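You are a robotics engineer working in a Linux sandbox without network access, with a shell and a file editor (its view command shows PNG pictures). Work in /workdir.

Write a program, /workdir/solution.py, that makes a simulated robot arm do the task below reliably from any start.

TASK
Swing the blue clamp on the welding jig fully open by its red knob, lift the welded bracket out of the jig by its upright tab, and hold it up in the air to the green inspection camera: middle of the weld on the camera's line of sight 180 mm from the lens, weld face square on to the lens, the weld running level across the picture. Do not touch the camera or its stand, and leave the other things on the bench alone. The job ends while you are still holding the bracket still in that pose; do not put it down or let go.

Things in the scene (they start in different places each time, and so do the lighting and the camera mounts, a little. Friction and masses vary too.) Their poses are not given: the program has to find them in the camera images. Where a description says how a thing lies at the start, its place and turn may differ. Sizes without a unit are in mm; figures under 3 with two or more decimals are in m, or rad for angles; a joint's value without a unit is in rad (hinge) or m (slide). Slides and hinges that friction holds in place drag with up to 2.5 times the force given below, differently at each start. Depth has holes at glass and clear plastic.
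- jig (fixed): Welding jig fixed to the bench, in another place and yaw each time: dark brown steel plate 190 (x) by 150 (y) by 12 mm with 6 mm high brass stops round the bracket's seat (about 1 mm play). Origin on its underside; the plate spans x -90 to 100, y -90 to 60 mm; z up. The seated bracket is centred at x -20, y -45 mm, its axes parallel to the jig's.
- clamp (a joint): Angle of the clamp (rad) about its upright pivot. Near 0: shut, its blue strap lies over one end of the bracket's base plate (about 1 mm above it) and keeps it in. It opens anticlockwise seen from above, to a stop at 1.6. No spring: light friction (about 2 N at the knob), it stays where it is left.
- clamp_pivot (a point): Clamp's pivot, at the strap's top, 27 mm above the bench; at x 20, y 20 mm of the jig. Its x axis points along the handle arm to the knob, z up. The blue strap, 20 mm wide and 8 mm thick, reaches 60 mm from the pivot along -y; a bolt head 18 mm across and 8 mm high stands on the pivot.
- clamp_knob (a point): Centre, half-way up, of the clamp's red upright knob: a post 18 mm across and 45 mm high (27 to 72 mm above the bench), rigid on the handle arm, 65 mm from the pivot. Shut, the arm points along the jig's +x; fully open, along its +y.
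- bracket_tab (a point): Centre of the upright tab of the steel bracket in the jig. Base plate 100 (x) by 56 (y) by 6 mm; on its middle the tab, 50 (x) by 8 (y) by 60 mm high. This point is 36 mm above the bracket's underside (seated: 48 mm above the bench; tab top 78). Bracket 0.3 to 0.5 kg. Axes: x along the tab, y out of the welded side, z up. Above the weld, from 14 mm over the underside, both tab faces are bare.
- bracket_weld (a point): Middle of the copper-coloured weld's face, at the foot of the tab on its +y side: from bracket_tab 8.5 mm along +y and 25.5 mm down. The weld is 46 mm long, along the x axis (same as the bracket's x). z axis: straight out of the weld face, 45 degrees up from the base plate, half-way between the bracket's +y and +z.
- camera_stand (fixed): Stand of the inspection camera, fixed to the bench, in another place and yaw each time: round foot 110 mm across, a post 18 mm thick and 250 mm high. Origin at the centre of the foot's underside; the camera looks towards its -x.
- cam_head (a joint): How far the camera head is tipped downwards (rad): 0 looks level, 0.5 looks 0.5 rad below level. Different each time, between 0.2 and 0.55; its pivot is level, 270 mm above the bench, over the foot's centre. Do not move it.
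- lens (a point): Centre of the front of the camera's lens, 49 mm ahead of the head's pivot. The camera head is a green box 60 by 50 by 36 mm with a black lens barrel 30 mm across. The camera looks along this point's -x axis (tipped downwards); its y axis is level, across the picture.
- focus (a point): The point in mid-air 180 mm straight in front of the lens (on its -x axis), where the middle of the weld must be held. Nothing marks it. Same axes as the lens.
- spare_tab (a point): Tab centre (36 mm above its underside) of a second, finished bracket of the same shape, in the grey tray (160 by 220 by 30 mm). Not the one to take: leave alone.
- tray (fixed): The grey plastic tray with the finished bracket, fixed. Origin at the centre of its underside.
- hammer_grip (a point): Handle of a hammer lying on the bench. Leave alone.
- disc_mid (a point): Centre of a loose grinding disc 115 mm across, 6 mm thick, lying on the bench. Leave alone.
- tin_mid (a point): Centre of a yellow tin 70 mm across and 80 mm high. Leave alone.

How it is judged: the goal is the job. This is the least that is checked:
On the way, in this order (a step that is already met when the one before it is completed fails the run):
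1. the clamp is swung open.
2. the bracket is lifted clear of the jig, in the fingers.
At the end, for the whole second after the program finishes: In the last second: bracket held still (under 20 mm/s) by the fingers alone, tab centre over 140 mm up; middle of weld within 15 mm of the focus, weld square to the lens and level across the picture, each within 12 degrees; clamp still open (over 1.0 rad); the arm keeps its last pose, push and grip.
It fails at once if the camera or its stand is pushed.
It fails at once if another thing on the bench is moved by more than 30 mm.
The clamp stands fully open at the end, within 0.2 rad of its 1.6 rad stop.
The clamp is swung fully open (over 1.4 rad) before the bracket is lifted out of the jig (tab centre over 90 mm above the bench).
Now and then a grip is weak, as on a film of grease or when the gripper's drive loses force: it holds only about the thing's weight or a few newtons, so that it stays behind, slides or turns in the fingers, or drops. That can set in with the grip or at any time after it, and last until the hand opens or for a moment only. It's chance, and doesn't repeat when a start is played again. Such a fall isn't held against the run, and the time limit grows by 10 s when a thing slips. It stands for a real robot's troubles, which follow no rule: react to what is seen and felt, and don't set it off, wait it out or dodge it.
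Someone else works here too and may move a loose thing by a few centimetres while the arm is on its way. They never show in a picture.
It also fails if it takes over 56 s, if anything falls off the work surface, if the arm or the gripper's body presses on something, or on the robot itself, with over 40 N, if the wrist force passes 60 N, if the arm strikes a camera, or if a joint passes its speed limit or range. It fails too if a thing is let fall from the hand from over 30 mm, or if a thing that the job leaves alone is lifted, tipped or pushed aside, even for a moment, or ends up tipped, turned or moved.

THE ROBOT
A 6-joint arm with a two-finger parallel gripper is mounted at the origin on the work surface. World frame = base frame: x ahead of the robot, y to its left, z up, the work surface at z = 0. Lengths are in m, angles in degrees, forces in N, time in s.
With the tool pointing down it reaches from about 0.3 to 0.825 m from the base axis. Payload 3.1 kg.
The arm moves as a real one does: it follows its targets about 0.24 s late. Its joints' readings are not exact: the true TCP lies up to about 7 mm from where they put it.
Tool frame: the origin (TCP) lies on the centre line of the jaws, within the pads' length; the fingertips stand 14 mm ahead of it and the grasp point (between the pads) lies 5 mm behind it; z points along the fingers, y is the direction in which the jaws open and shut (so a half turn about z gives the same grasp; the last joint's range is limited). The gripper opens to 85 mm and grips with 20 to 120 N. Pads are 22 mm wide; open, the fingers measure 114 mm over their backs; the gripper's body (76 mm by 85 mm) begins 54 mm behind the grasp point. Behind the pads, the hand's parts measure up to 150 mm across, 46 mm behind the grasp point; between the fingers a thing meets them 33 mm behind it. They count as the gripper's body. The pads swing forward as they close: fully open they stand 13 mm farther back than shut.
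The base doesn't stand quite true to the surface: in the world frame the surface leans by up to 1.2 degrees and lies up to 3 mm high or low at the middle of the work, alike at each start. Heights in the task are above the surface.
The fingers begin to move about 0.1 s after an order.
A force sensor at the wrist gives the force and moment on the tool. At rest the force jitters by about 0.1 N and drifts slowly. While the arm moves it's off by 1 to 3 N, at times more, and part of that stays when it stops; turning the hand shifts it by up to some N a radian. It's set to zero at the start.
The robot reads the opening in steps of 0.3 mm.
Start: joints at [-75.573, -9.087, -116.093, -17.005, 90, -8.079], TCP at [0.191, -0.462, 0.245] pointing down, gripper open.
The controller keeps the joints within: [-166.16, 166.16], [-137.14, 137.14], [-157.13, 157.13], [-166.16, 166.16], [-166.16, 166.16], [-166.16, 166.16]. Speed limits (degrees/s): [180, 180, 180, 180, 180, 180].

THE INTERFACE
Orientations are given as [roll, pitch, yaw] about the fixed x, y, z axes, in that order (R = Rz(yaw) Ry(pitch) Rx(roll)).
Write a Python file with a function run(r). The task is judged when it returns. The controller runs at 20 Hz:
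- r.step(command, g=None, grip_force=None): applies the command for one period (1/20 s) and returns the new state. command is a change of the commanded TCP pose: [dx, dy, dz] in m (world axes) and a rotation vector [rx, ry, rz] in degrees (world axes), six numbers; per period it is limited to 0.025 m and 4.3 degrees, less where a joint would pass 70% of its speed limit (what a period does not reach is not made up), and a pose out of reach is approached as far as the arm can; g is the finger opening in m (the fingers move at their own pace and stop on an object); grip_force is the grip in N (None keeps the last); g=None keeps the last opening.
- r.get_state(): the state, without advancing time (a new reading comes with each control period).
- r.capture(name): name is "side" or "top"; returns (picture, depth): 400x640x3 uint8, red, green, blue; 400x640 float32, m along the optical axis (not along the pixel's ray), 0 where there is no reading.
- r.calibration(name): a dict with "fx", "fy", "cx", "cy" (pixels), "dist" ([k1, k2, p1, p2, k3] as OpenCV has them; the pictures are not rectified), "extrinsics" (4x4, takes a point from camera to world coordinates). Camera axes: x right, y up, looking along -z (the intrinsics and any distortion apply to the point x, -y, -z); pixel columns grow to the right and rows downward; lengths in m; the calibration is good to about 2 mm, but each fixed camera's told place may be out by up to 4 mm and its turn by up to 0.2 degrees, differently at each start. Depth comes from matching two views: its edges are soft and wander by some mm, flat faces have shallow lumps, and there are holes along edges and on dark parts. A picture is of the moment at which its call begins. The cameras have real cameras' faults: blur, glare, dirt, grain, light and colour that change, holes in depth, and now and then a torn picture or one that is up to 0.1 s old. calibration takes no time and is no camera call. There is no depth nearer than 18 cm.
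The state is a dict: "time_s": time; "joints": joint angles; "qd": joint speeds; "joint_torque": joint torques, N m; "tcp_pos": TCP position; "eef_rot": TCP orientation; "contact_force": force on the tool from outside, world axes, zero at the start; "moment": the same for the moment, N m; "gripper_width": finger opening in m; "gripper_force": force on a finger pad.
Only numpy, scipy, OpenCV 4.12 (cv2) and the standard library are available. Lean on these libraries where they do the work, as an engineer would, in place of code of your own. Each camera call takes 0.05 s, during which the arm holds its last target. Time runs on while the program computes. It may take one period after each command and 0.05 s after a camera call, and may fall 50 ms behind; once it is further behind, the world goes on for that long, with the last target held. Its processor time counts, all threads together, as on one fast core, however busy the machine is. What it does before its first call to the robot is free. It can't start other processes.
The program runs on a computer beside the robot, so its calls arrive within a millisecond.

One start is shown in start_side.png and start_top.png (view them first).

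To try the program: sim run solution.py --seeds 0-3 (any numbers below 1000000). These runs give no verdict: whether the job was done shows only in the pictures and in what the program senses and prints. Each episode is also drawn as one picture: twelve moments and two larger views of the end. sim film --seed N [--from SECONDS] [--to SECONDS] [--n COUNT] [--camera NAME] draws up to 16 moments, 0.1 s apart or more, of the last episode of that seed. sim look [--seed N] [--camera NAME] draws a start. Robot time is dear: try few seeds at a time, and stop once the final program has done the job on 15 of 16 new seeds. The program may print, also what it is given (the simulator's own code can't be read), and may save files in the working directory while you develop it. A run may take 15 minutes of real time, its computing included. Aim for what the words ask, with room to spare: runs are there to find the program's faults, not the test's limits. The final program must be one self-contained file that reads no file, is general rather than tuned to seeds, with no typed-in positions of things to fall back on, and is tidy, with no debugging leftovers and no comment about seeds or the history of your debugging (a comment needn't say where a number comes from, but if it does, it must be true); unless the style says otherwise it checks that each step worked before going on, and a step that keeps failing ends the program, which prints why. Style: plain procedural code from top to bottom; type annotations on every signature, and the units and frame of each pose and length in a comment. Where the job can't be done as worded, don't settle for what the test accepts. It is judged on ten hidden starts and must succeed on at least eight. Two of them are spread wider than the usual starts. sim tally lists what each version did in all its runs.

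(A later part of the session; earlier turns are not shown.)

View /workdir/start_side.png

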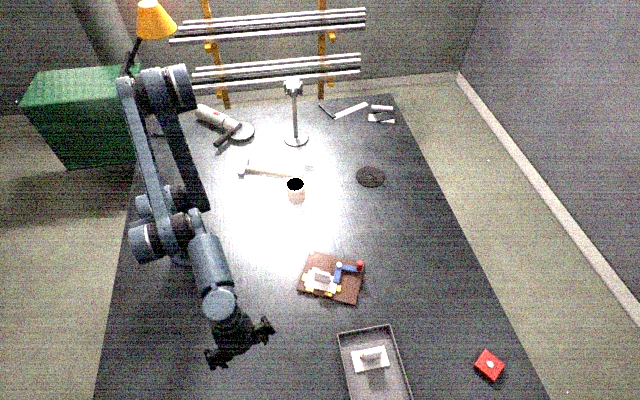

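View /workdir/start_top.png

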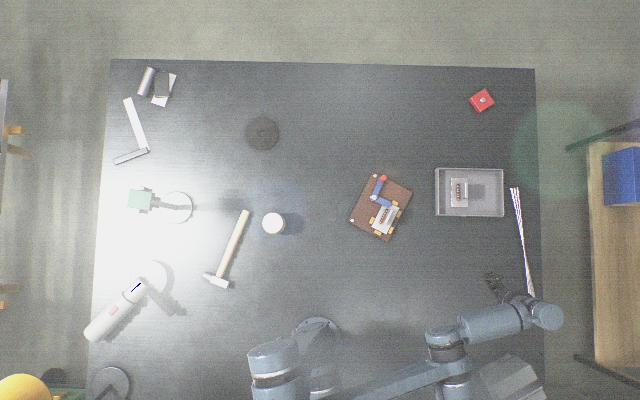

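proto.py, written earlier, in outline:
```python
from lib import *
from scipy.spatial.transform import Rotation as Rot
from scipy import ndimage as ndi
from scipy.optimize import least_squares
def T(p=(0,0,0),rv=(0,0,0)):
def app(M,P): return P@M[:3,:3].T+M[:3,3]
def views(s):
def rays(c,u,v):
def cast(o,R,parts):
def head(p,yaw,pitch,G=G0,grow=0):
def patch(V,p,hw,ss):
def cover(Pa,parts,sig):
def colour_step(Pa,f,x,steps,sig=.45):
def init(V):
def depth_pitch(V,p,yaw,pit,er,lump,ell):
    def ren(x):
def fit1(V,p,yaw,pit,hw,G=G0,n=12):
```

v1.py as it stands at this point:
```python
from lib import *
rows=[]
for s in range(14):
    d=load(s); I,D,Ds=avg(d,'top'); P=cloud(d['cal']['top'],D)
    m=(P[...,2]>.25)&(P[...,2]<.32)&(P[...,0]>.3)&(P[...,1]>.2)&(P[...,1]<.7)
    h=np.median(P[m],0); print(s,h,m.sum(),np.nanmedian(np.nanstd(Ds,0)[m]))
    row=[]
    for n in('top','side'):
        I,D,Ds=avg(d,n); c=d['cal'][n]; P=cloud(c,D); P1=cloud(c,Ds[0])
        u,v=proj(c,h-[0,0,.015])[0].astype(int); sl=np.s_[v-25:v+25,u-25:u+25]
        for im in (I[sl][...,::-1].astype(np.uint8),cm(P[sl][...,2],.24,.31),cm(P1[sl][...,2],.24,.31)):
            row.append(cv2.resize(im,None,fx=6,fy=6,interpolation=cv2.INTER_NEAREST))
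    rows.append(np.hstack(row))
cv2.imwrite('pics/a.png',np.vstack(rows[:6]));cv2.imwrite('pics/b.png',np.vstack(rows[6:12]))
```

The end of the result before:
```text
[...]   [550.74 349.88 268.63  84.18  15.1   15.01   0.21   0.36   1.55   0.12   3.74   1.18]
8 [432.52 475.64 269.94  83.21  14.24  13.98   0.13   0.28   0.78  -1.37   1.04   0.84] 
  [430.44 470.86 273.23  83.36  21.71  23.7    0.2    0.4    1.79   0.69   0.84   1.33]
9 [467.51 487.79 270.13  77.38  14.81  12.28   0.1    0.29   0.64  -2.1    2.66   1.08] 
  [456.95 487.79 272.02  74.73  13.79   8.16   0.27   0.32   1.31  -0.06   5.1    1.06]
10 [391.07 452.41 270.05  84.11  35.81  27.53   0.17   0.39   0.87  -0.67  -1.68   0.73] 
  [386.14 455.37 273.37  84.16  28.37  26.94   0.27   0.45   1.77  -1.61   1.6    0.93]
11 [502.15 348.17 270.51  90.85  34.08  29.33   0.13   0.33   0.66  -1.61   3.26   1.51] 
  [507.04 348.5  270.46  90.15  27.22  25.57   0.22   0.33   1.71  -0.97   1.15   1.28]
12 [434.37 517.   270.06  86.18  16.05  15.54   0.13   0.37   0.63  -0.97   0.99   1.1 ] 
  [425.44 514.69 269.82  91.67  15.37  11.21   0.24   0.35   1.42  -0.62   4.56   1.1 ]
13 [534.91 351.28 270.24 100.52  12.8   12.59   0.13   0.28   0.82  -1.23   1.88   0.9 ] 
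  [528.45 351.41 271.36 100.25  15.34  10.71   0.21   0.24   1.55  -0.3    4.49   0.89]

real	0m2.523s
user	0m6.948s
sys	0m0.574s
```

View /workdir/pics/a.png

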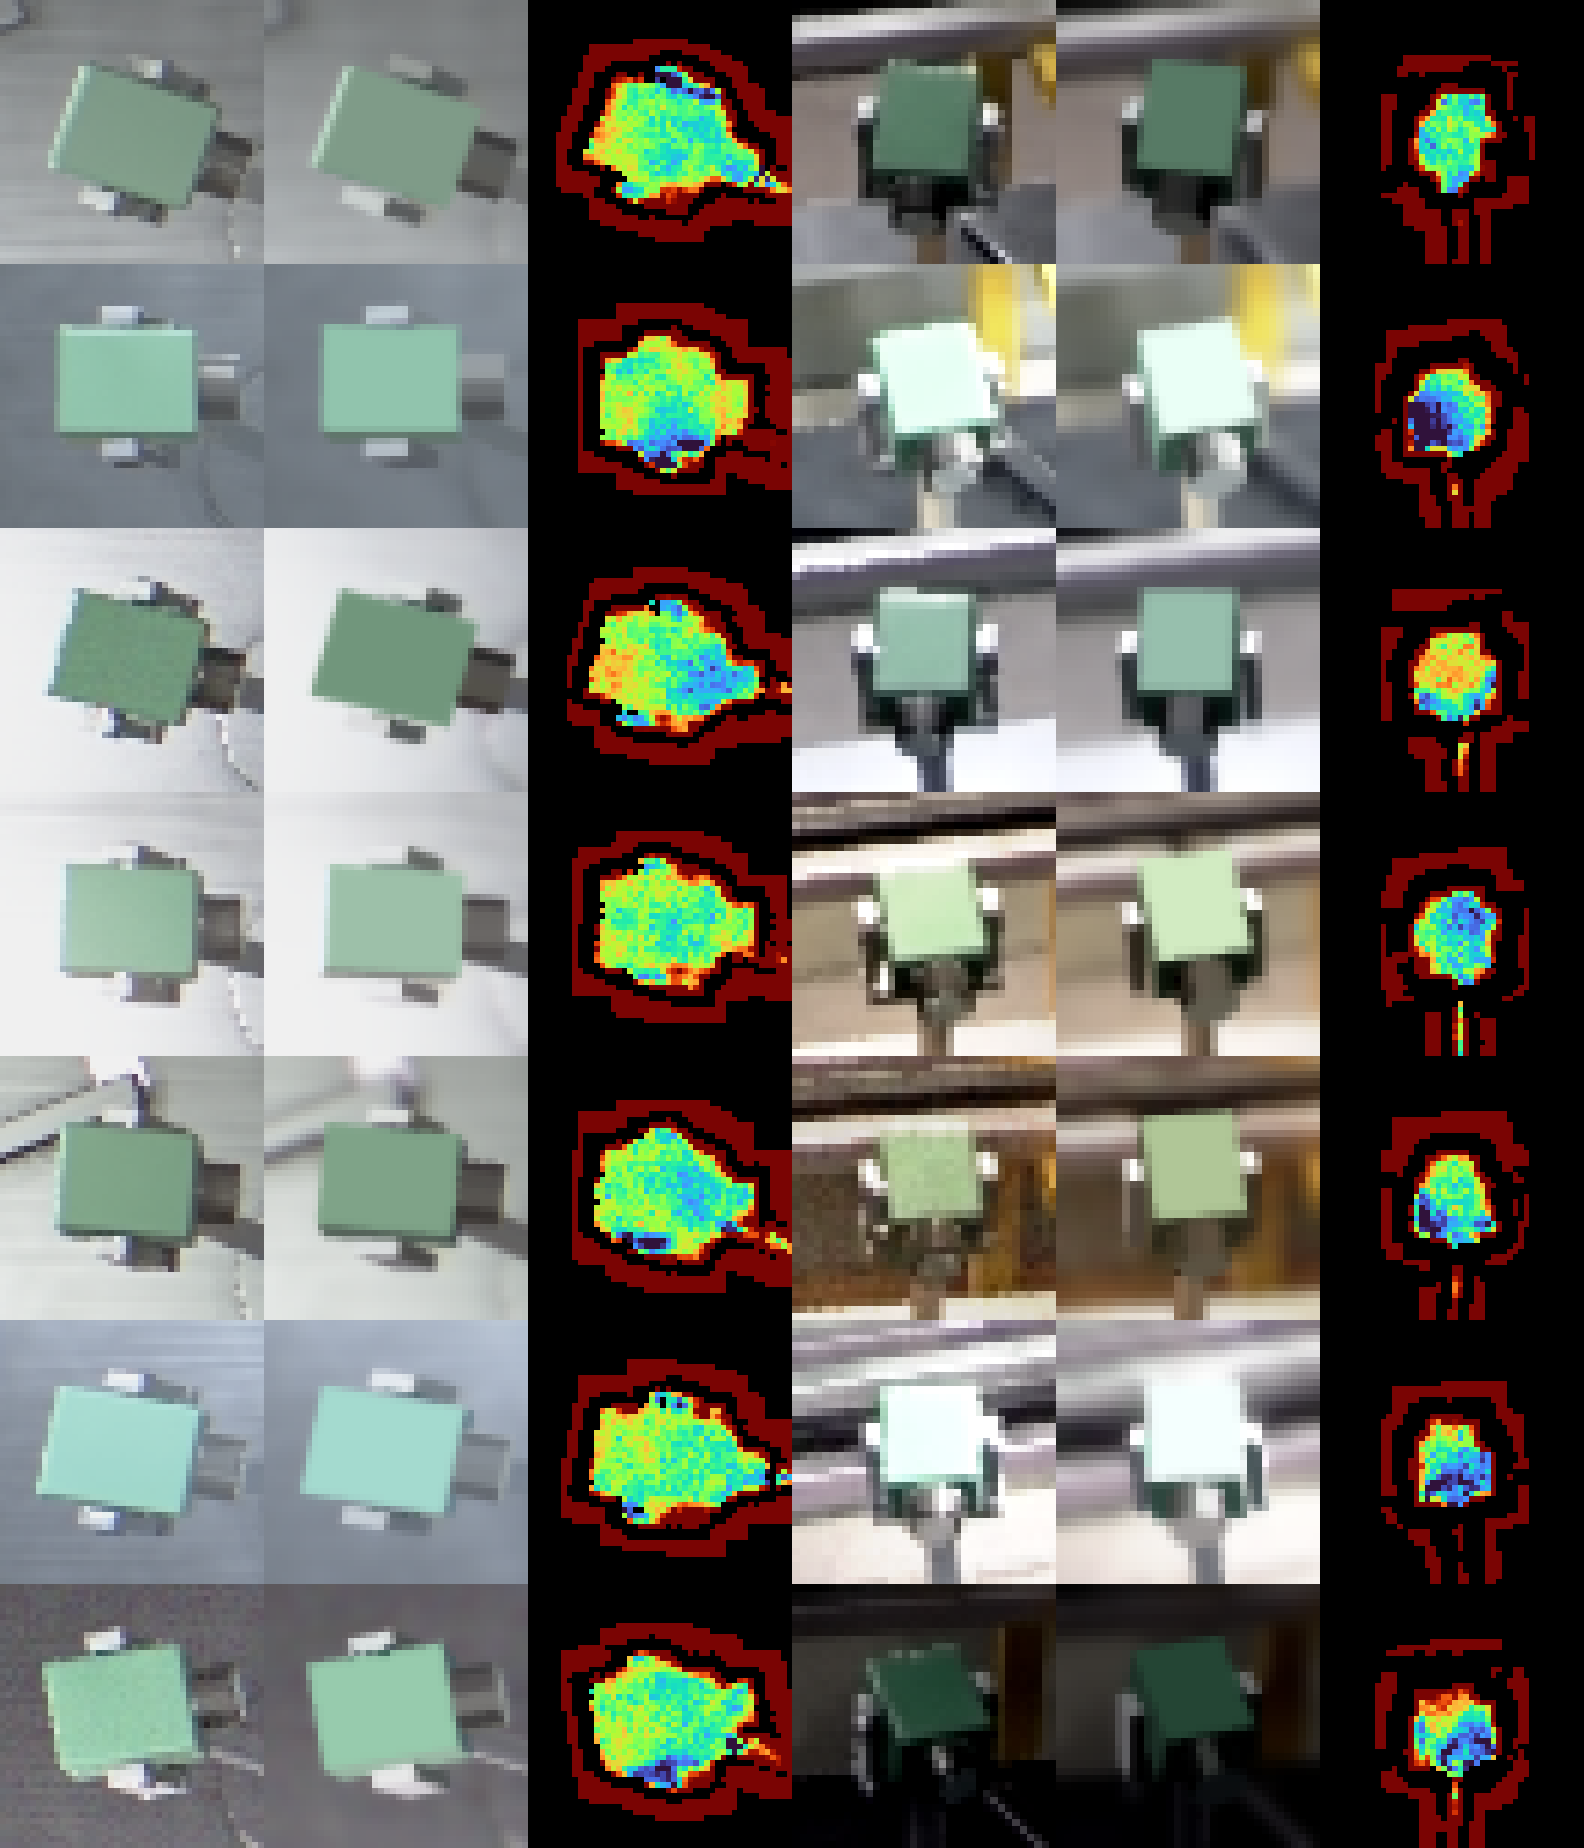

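```bash
cd /workdir; cat > proto2.py <<'E'
from proto import *
import sys
G0=dict(cy=.031,ct=.004,cx=.010,ctop=.010,cbot=-.030,bx=.029,by=.024,bz=.018,bl=.049,br=.015,off=0.,pt=.003)
def head(p,yaw,pitch,G=G0,grow=0):
    S=T(p,(0,0,yaw));H=S@T(rv=(0,-pitch,0))
    zc=(G['ctop']+G['cbot'])/2;zh=(G['ctop']-G['cbot'])/2
    return [(H@T((G['off'],0,0)),(G['bx']+grow,G['by']+grow,G['bz']),0),(H@T((-G['bl']+.015,0,0),(0,np.pi/2,0)),(G['br'],G['br'],.015),1),
      (S@T((0,G['cy'],zc)),(G['cx'],G['ct'],zh),0),(S@T((0,-G['cy'],zc)),(G['cx'],G['ct'],zh),0),(S@T((0,0,-.145)),(.009,.009,.125),1),
      (S@T((0,0,G['cbot']+G['pt'])),(G['cx'],G['cy']-G['ct'],G['pt']),0)]
def colour_step(Pa,f,x,steps,sig=.45,marg=1):
    W=cover(Pa,f(x),sig);I=Pa['I'];n=Pa['n']
    out=(ndi.distance_transform_edt(W[...,0]>.6)>marg).astype(np.float32)
    g=lambda a:ndi.gaussian_filter(a.astype(float),(.8,1.2,0),truncate=8)
    den=g(out[...,None])+1e-30;bg=g(I*out[...,None])/den;bv=np.maximum(g(I*I*out[...,None])/den-bg**2,0).mean(-1)
    con=np.linalg.norm(cv2.morphologyEx(I,cv2.MORPH_GRADIENT,np.ones((3,3))),axis=-1)/1.73
    sd=np.sqrt((.015*np.ptp(I))**2+(.08*con)**2+2*bv*W[...,0]**2).ravel()
    w=(1-out.ravel())/sd;A=W.reshape(n*n,-1);Y=I.reshape(-1,3)-A[:,:1]*bg.reshape(-1,3);ww=w
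    for _ in range(3):
        Aw=A[:,1:]*ww[:,None];lam=1/np.ptp(I)**2*4
        C=np.linalg.solve(Aw.T@Aw+lam*np.eye(Aw.shape[1]),Aw.T@(Y*ww[:,None])+lam*I.mean((0,1)))
        E=Y-A[:,1:]@C;ww=w/np.sqrt(1+(E**2).mean(1)*w*w/4)
    J=[]
    for k,s in enumerate(steps):
        dx=np.zeros(len(x));dx[k]=s
        dA=(cover(Pa,f(x+dx),sig)-cover(Pa,f(x-dx),sig)).reshape(n*n,-1)/(2*s)
        j=(dA[:,1:]@C+dA[:,:1]*bg.reshape(-1,3))*ww[:,None]
        j=j-Aw@np.linalg.solve(Aw.T@Aw+lam*np.eye(Aw.shape[1]),Aw.T@j)
        J.append(j.ravel())
    J=np.array(J);r=(E*ww[:,None]).ravel()
    return J@J.T/3,J@r/3,(I-E.reshape(n,n,3)),np.sum(4*np.log1p((E**2).mean(1)*w*w/4))/(w>0).sum()
KEYS=list(G0)
def fit1(V,p,yaw,pit,hw,G,ps,n=20,bundle=False):
    Pa=patch(V,p-[0,0,.005],hw,3);ax=V['c']['extrinsics'][:3,:2]
    f=lambda x:head(p+ax@x[:2],x[2],x[3],G,x[4]);x=np.array([0,0,yaw,pit,0.]);x0=x.copy();pr=np.diag(1/np.array([.02,.02,.2,ps,.0003])**2)
    st=[.001,.001,.03,.04,.0007]
    for it in range(n):
        H,g,im,c=colour_step(Pa,f,x,st,.8 if it<5 else .45,2.5 if it<8 else 1.5)
        q=pr+np.diag([0,0,0,1e7,1e11]) if it<8 else pr
        x+=np.linalg.solve(H+q,g-q@(x-x0))*1.3
    sd=np.sqrt(np.diag(np.linalg.inv(H+pr)));B=None
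    if bundle:
        F=lambda z:head(p+ax@z[:2],z[2],z[3],dict(zip(KEYS,z[5:])),z[4])
        H,g,_,_=colour_step(Pa,F,np.r_[x,list(G.values())],st+[.0008]*len(G),.45,1.5);H[:5,:5]+=pr;g[:5]-=pr@(x-x0)
        S=H[5:,:5]@np.linalg.inv(H[:5,:5]);B=(H[5:,5:]-S@H[:5,5:],g[5:]-S@g[:5])
    return p+ax@x[:2],x,sd,Pa,im,c,B
import glob
NS=len(glob.glob('data/s*.pkl'))
VS={s:views(s) for s in range(NS)}
def job(a):
    s,G,ps,bundle,dp0=a
    V=VS[s];p,yaw,pit=init(V);row=[];res=[];Bs=[]
    for n,hw,er,lump in(('top',22,2.5,.0008),('side',18,2.5,.0022)):
        if n=='side':
            P=V[n]['P'];m=(np.linalg.norm(P-p,axis=-1)<.07)&(P[...,2]>.25);p=P[m].mean(0)-[-.002,-.017,.004]
        else:
            p,x,*_=fit1(V[n],p,yaw,pit,hw,G,ps,8);yaw=x[2];pit=depth_pitch(V[n],p,yaw,pit,er,lump,6.5)[0]
        p,x,sd,Pa,im,c,B=fit1(V[n],p,yaw,pit+dp0,hw,G,ps,24,bundle);yaw=x[2];Bs.append(B)
        dp=depth_pitch(V[n],p,yaw,pit,er,lump,6.5)
        res.append(np.r_[p*1e3,np.degrees([x[2],x[3],dp[0]]),x[4]*1e3,dp[2]*1e3,c])
        row+=[cv2.resize(a,(330,330),interpolation=cv2.INTER_NEAREST) for a in(Pa['I'][...,::-1].astype(np.uint8),im[...,::-1].clip(0,255).astype(np.uint8),(128+2*(Pa['I']-im))[...,::-1].clip(0,255).astype(np.uint8))]
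    return np.array(res),np.hstack(row),Bs
if __name__=='__main__':
    from multiprocessing import Pool
    pool=Pool(4);G=dict(G0);np.set_printoptions(precision=2)
    print(KEYS)
    for it in range(8):
        o=pool.map(job,[(s,G,.005,True,0) for s in range(NS)])
        H=sum(b[0] for r in o for b in r[2]);g=sum(b[1] for r in o for b in r[2])
        v=np.array(list(G.values()))+1.3*np.linalg.solve(H+1e7*np.eye(len(g)),g);G=dict(zip(KEYS,v));print(v*1e3,np.mean([r[0][:,-1] for r in o],0))
    pickle.dump(G,open('G.pkl','wb'))
    for dp0 in(-.06,.06):
      o=pool.map(job,[(s,G,.2,False,dp0) for s in range(NS)])
      for s,(r,_,_) in enumerate(o): print(s,r[0,3:],r[1,3:],r[0,:3]-r[1,:3])
    cv2.imwrite('pics/a.png',np.vstack([o[i][1] for i in (1,3,4,8,10,12)]))
E
export OMP_NUM_THREADS=1 OPENBLAS_NUM_THREADS=1; time python3 proto2.py
```

View /workdir/pics/a.png

```text
['cy', 'ct', 'cx', 'ctop', 'cbot', 'bx', 'by', 'bz', 'bl', 'br', 'off', 'pt']
[ 30.97   3.88   9.51  10.86 -31.37  28.83  24.19  17.85  48.72  14.8   -0.1    3.68] [1.85 1.9 ]
[ 30.94   3.83   9.11  11.42 -33.11  28.75  24.26  17.83  48.44  14.67  -0.17   4.52] [1.77 1.84]
[ 30.89   3.84   8.75  12.06 -34.57  28.76  24.33  17.74  48.39  14.52  -0.19   5.19] [1.71 1.79]
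[ 30.89   3.86   8.47  12.49 -35.5   28.63  24.22  17.76  48.31  14.38  -0.13   5.64] [1.68 1.76]
[ 30.88   3.87   8.31  12.7  -36.04  28.49  24.13  17.72  48.24  14.31  -0.1    5.88] [1.65 1.74]
[ 30.87   3.87   8.24  12.91 -36.42  28.54  24.18  17.54  48.2   14.25  -0.02   6.06] [1.64 1.77]
[ 30.87   3.85   8.21  13.02 -36.69  28.56  24.2   17.4   48.21  14.25   0.03   6.26] [1.64 1.79]
[ 30.88   3.83   8.22  13.02 -36.96  28.56  24.19  17.31  48.25  14.23   0.04   6.41] [1.63 1.79]
0 [73.21 30.73 30.05 -0.1   0.16  1.38] [72.41 30.74 28.38 -0.37  1.14  1.27] [6.88 5.07 2.27]
1 [91.24 16.3  23.65  0.29  1.19  1.47] [92.02 23.21 22.89  0.67  3.46  1.45] [-2.71  9.85 -1.01]
2 [78.49 19.56 21.76 -0.18  0.65  1.47] [79.01 22.7  23.12 -0.02  1.06  1.65] [ 1.66 -6.76 -1.34]
3 [91.15 20.25 20.03 -0.73  0.22  2.44] [90.72 21.89 21.35 -0.24  2.88  1.68] [-2.04 -4.65 -1.71]
4 [89.03 19.12 21.48 -0.29  2.2   1.2 ] [90.54 19.46 20.97 -0.42  3.04  1.81] [ 2.93 -2.77 -0.14]
5 [81.13 17.82 20.59  0.69 -1.    1.47] [80.11 24.5  19.17 -0.    2.62  1.34] [ 3.25  3.27 -0.45]
6 [102.43  11.02  14.55   0.54   0.26   1.71] [101.62  15.02  12.48  -0.24   3.72   1.98] [-4.    0.4  -1.79]
7 [82.77 15.22 16.75 -0.   -0.26  1.48] [83.83 14.07 13.31  0.11  3.6   1.99] [3.21 1.21 2.35]
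8 [82.3  13.91 13.16 -0.21  1.16  1.32] [82.37 14.18 15.42  0.52  3.66  1.93] [ 2.6   8.35 -0.05]
9 [75.33 13.08 10.08 -0.55  2.73  1.64] [75.24 13.89  7.59  0.48  4.96  1.74] [10.61 -0.38 -1.72]
10 [83.68 28.83 28.75  0.07 -0.78  1.42] [85.   20.13 20.34 -0.15  2.98  2.11] [ 4.57 -1.9  -0.77]
11 [91.39 30.98 25.76 -0.53  3.48  2.92] [90.94 29.86 26.36 -0.61  0.93  2.31] [-4.96 -1.93 -0.34]
12 [91.24 13.73 11.89  0.41  1.48  1.47] [92.13 15.46 11.64  0.37  4.57  1.84] [9.77 1.66 0.16]
13 [100.92  13.04  12.26  -0.2    1.66   1.19] [100.69  16.37  11.13   0.64   4.63   1.24] [ 6.16 -0.37 -1.47]
0 [73.24 30.73 30.05 -0.11  0.16  1.38] [72.35 30.88 28.45 -0.39  1.14  1.27] [6.86 5.05 2.25]
1 [92.   23.66 26.29  0.06  0.9   1.52] [91.91 23.08 22.69  0.63  3.49  1.44] [-2.68 11.14 -0.93]
2 [77.62 28.84 22.16  0.23 -0.24  1.45] [78.68 23.03 24.36 -0.08  0.43  1.66] [ 2.07 -5.02 -1.4 ]
3 [91.14 23.64 21.61 -0.42 -0.23  2.61] [90.87 21.89 21.37 -0.25  2.87  1.68] [-1.81 -3.95 -1.7 ]
4 [89.05 19.56 21.4  -0.31  2.16  1.19] [89.68 24.16 23.89 -0.04  2.63  2.14] [ 2.81 -5.04 -2.06]
5 [81.15 18.08 20.47  0.66 -1.01  1.46] [80.08 23.99 18.97  0.06  2.64  1.31] [ 3.24  3.43 -0.36]
6 [102.45  11.09  14.49   0.54   0.22   1.72] [101.62  14.91  12.47  -0.2    3.72   1.98] [-3.99  0.45 -1.79]
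7 [82.65 15.49 16.12  0.02 -0.06  1.46] [83.74 13.96 13.39  0.22  3.32  1.98] [3.18 1.26 2.34]
8 [82.29 14.   13.02 -0.23  1.19  1.31] [82.16 15.02 15.57  0.52  3.65  1.88] [ 2.58  8.29 -0.07]
9 [75.28 13.12 10.06 -0.59  2.73  1.64] [75.16 13.88  7.84  0.54  5.01  1.75] [10.6  -0.46 -1.78]
10 [83.59 28.71 29.58  0.09 -0.87  1.41] [84.86 22.29 21.41 -0.18  2.76  2.05] [ 4.52 -2.92 -1.53]
11 [91.33 30.92 25.48 -0.55  3.52  2.92] [90.94 29.78 26.33 -0.63  0.94  2.31] [-4.97 -1.9  -0.32]
12 [91.48 13.88 11.93  0.46  1.44  1.43] [92.11 16.05 11.9   0.31  4.44  1.84] [9.68 1.62 0.06]
13 [101.38  16.34  12.4   -0.29   1.51   1.2 ] [100.71  16.27  11.09   0.64   4.63   1.24] [ 6.09  0.15 -1.46]

real	0m45.204s
user	2m30.296s
sys	0m0.805s
```

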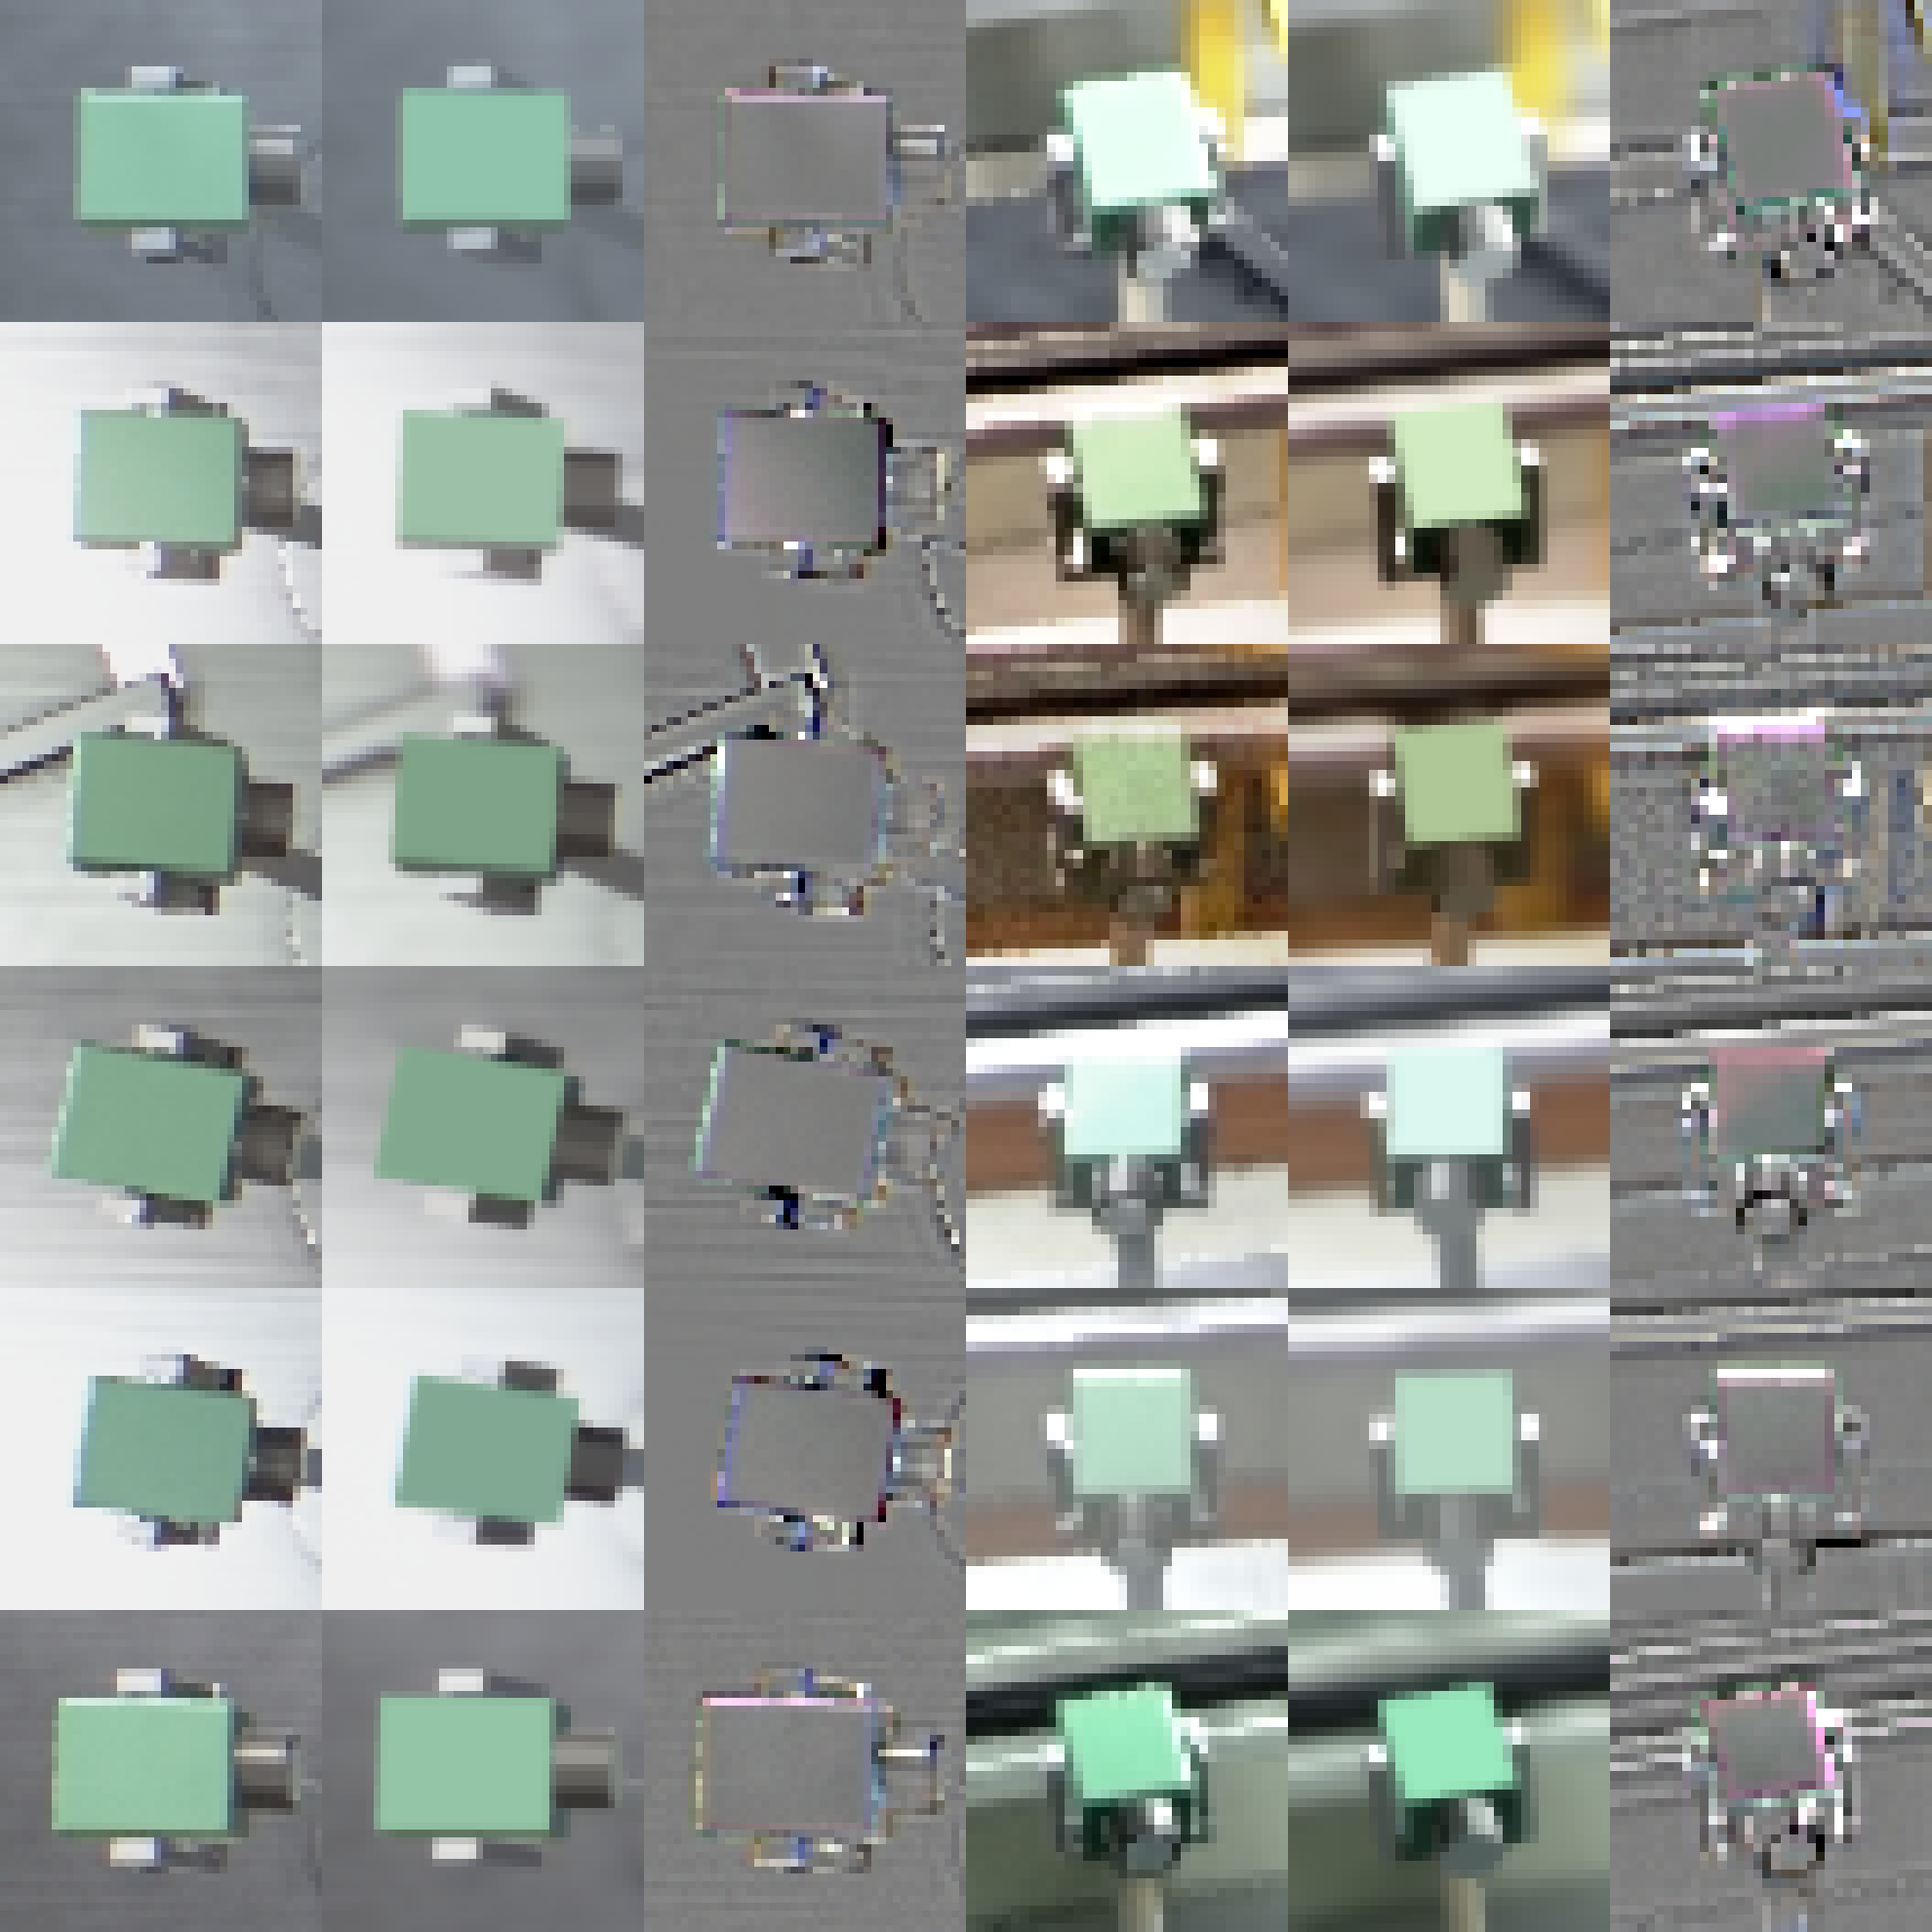

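```bash
cd /workdir; cat > p3.py <<'E'
from proto2 import *
import proto
G=pickle.load(open('G.pkl','rb'))
from multiprocessing import Pool
o=Pool(4).map(job,[(s,G,.005,False,0) for s in range(NS)])
pickle.dump([r[0] for r in o],open('fits.pkl','wb'))
np.set_printoptions(precision=1,linewidth=260)
xs=np.arange(-.055,.036,.003);ys=np.arange(-.036,.037,.003)
rows=[]
for k,n in enumerate(('top','side')):
  A=[]
  for s in range(NS):
    r=o[s][0][k];V=VS[s][n];H=T(r[:3]/1e3,(0,0,np.radians(r[3])))@T(rv=(0,-np.radians(r[4]),0))
    X,Y=np.meshgrid(xs,ys);P=app(H,np.c_[X.ravel(),Y.ravel(),X.ravel()*0+.018]);uv=proj(V['c'],P)
    z=-(P-V['o'])@V['c']['extrinsics'][:3,2]
    e=(ndi.map_coordinates(V['D'],uv.T[::-1],order=1)-z).reshape(X.shape)*1e3;e-=np.nanmedian(e[8:17,12:25]);A.append(e)
    if k==0:print(np.nanmean(e[11:14],0))
  A=np.array(A);print(xs*1e3);print(np.nanmedian(A[:,11:14],(0,1)));print(np.nanstd(np.nanmean(A[:,11:14],1),0))
  ims=[cv2.resize(cm(a,-6,10),None,fx=7,fy=7,interpolation=0) for a in list(A)+[np.nanmedian(A,0)]*2]
  rows+=[np.hstack(ims[:8]),np.hstack(ims[8:16])]
cv2.imwrite('pics/a.png',np.vstack(rows))
E
export OMP_NUM_THREADS=1 OPENBLAS_NUM_THREADS=1; time python3 p3.py
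```

View /workdir/pics/a.png

```text
[139.  112.7  70.3  19.3   6.    2.4   2.5   2.2   1.6   0.4  -0.5  -0.5  -0.3   0.4  -0.2  -0.3   0.1  -0.2  -0.1  -0.2   0.3   0.2   0.5   0.8   1.4   1.6   2.1   3.    5.9   nan   nan]
[257.3 254.8   nan   nan   nan   7.6   1.8   1.6   1.7   1.1  -0.1  -0.8  -0.8  -0.8  -0.9  -0.1  -1.1  -0.4  -0.    0.1   0.9   1.3   1.8   1.6   2.4   2.4   2.6   3.1   nan   nan   nan]
[140.  124.8   nan  22.1   6.2   3.3   2.6   1.6   0.   -1.6  -1.8  -2.4  -2.   -1.5  -1.6  -1.2  -1.   -0.2  -0.6  -0.3   0.4   0.4   1.1   2.2   2.5   1.8   2.4   2.1   nan   nan   nan]
[259.8   nan   nan   nan  16.1   5.7   4.9   5.    4.8   2.8   1.6  -0.    0.2   0.5   0.3   0.1  -0.7  -1.4  -0.8  -0.6  -0.9   0.2   0.2  -1.   -1.4  -1.5  -1.2  -0.    nan   nan   nan]
[269.4   nan   nan   nan  10.4   3.7   3.7   3.7   2.8   0.9  -0.4  -0.2  -1.1  -0.4  -1.2  -1.   -0.4  -0.5  -0.3   0.1  -0.6  -0.1   0.4   0.7   0.5  -0.1   0.3   0.4   5.9   nan   nan]
[101.1   nan   nan   3.7   2.6   3.3   3.5   2.5   1.4   0.2  -0.6  -0.1   0.1  -0.2   0.3  -0.1  -0.7   0.   -0.4   0.9   1.7   1.3   0.3   0.4   0.    0.1   0.9   1.9   nan   nan   nan]
[270.2   nan   nan   nan   2.7   1.5   1.    1.4   1.1   0.5  -0.   -0.8  -1.2  -1.1  -1.4  -0.4  -0.2  -0.2  -0.1   0.3   1.4   1.3   1.    0.7   1.4   0.8   1.6   2.3   nan   nan   nan]
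[247.7   nan   nan   3.6   2.2   2.4   2.9   2.8   2.1   0.9   0.1  -0.2  -0.6  -0.3  -0.5  -0.8   0.   -0.5   0.   -0.    0.4   0.8   0.4  -0.2   0.4  -0.5   0.7   1.1   nan   nan   nan]
[ nan  nan  nan 12.5  4.   3.7  3.2  3.3  2.3  0.4  0.1  0.5  0.2  0.9  0.2 -0.  -0.  -0.1 -0.7 -0.3 -1.1 -0.7 -0.5  0.1 -0.   0.  -0.3  0.5  nan  nan  nan]
[116.9   nan   nan   6.9   5.9   5.9   5.2   4.9   4.    2.9   1.1   0.2  -0.7  -1.5  -0.7  -0.6   0.4   0.1   0.4   0.9   1.2   1.7   1.2   2.2   1.5   1.8   2.1   2.2   nan   nan   nan]
[130.9 112.4   nan  13.3   1.8   0.6   1.3   0.6  -0.    0.7  -0.3  -0.6  -0.9  -0.1  -0.4  -0.3   0.2   0.1   0.1   0.5   0.7   0.5   0.4   0.3   0.2  -0.2   0.   -0.2  -0.    nan   nan]
[248.8 245.6   nan   nan   nan   9.4   4.9   3.7   2.3   1.3  -0.4  -1.2  -1.1  -1.   -0.9  -0.7  -1.1  -0.2  -0.3  -0.3  -0.4  -0.2   1.1   1.7   1.9   1.7   1.8   3.2   7.1   nan   nan]
[ nan  nan  nan  7.   2.9  2.9  2.4  1.4  0.4 -0.6 -1.  -0.9 -1.1 -0.9 -0.7 -0.1  0.1 -0.1  0.2  0.4  1.1  1.6  1.9  1.7  0.9  0.2  0.   0.3  nan  nan  nan]
[268.8   nan   nan   nan   5.8   4.    3.7   3.7   3.3   2.    1.7   1.5   1.2   0.6   0.8  -0.1  -0.9  -1.   -1.6  -1.   -0.2   0.6   0.6   1.1   0.1   0.    0.2   0.4   nan   nan   nan]
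[-55. -52. -49. -46. -43. -40. -37. -34. -31. -28. -25. -22. -19. -16. -13. -10.  -7.  -4.  -1.   2.   5.   8.  11.  14.  17.  20.  23.  26.  29.  32.  35.]
[253.2 244.9  70.3   7.    5.    3.7   3.    2.7   1.8   0.6  -0.1  -0.3  -0.7  -0.4  -0.5  -0.4  -0.4  -0.3  -0.3  -0.    0.4   0.6   0.6   0.8   0.7   0.5   0.9   1.7   6.3   nan   nan]
[67.4 65.6  0.   6.5  4.   2.3  1.3  1.3  1.4  1.2  0.9  0.9  0.8  0.8  0.7  0.4  0.5  0.4  0.5  0.5  0.8  0.7  0.6  0.9  1.   1.1  1.1  1.2  2.8  nan  nan]
[-55. -52. -49. -46. -43. -40. -37. -34. -31. -28. -25. -22. -19. -16. -13. -10.  -7.  -4.  -1.   2.   5.   8.  11.  14.  17.  20.  23.  26.  29.  32.  35.]
[ nan 20.5  7.3  5.1  4.5  3.8  3.5  3.3  2.7  1.6  0.9  0.  -0.1 -0.1 -0.1 -0.4 -0.7 -0.4 -0.2 -0.   0.   0.2  0.8  2.3  5.1 11.1 16.   nan  nan  nan  nan]
[nan 1.2 5.5 3.5 3.4 3.1 2.9 2.9 2.7 2.6 2.5 2.3 2.  1.7 1.3 0.7 0.5 0.6 0.7 1.  1.3 1.6 3.6 3.2 4.4 5.4 1.7 nan nan nan nan]

real	0m6.772s
user	0m16.063s
sys	0m0.542s
```

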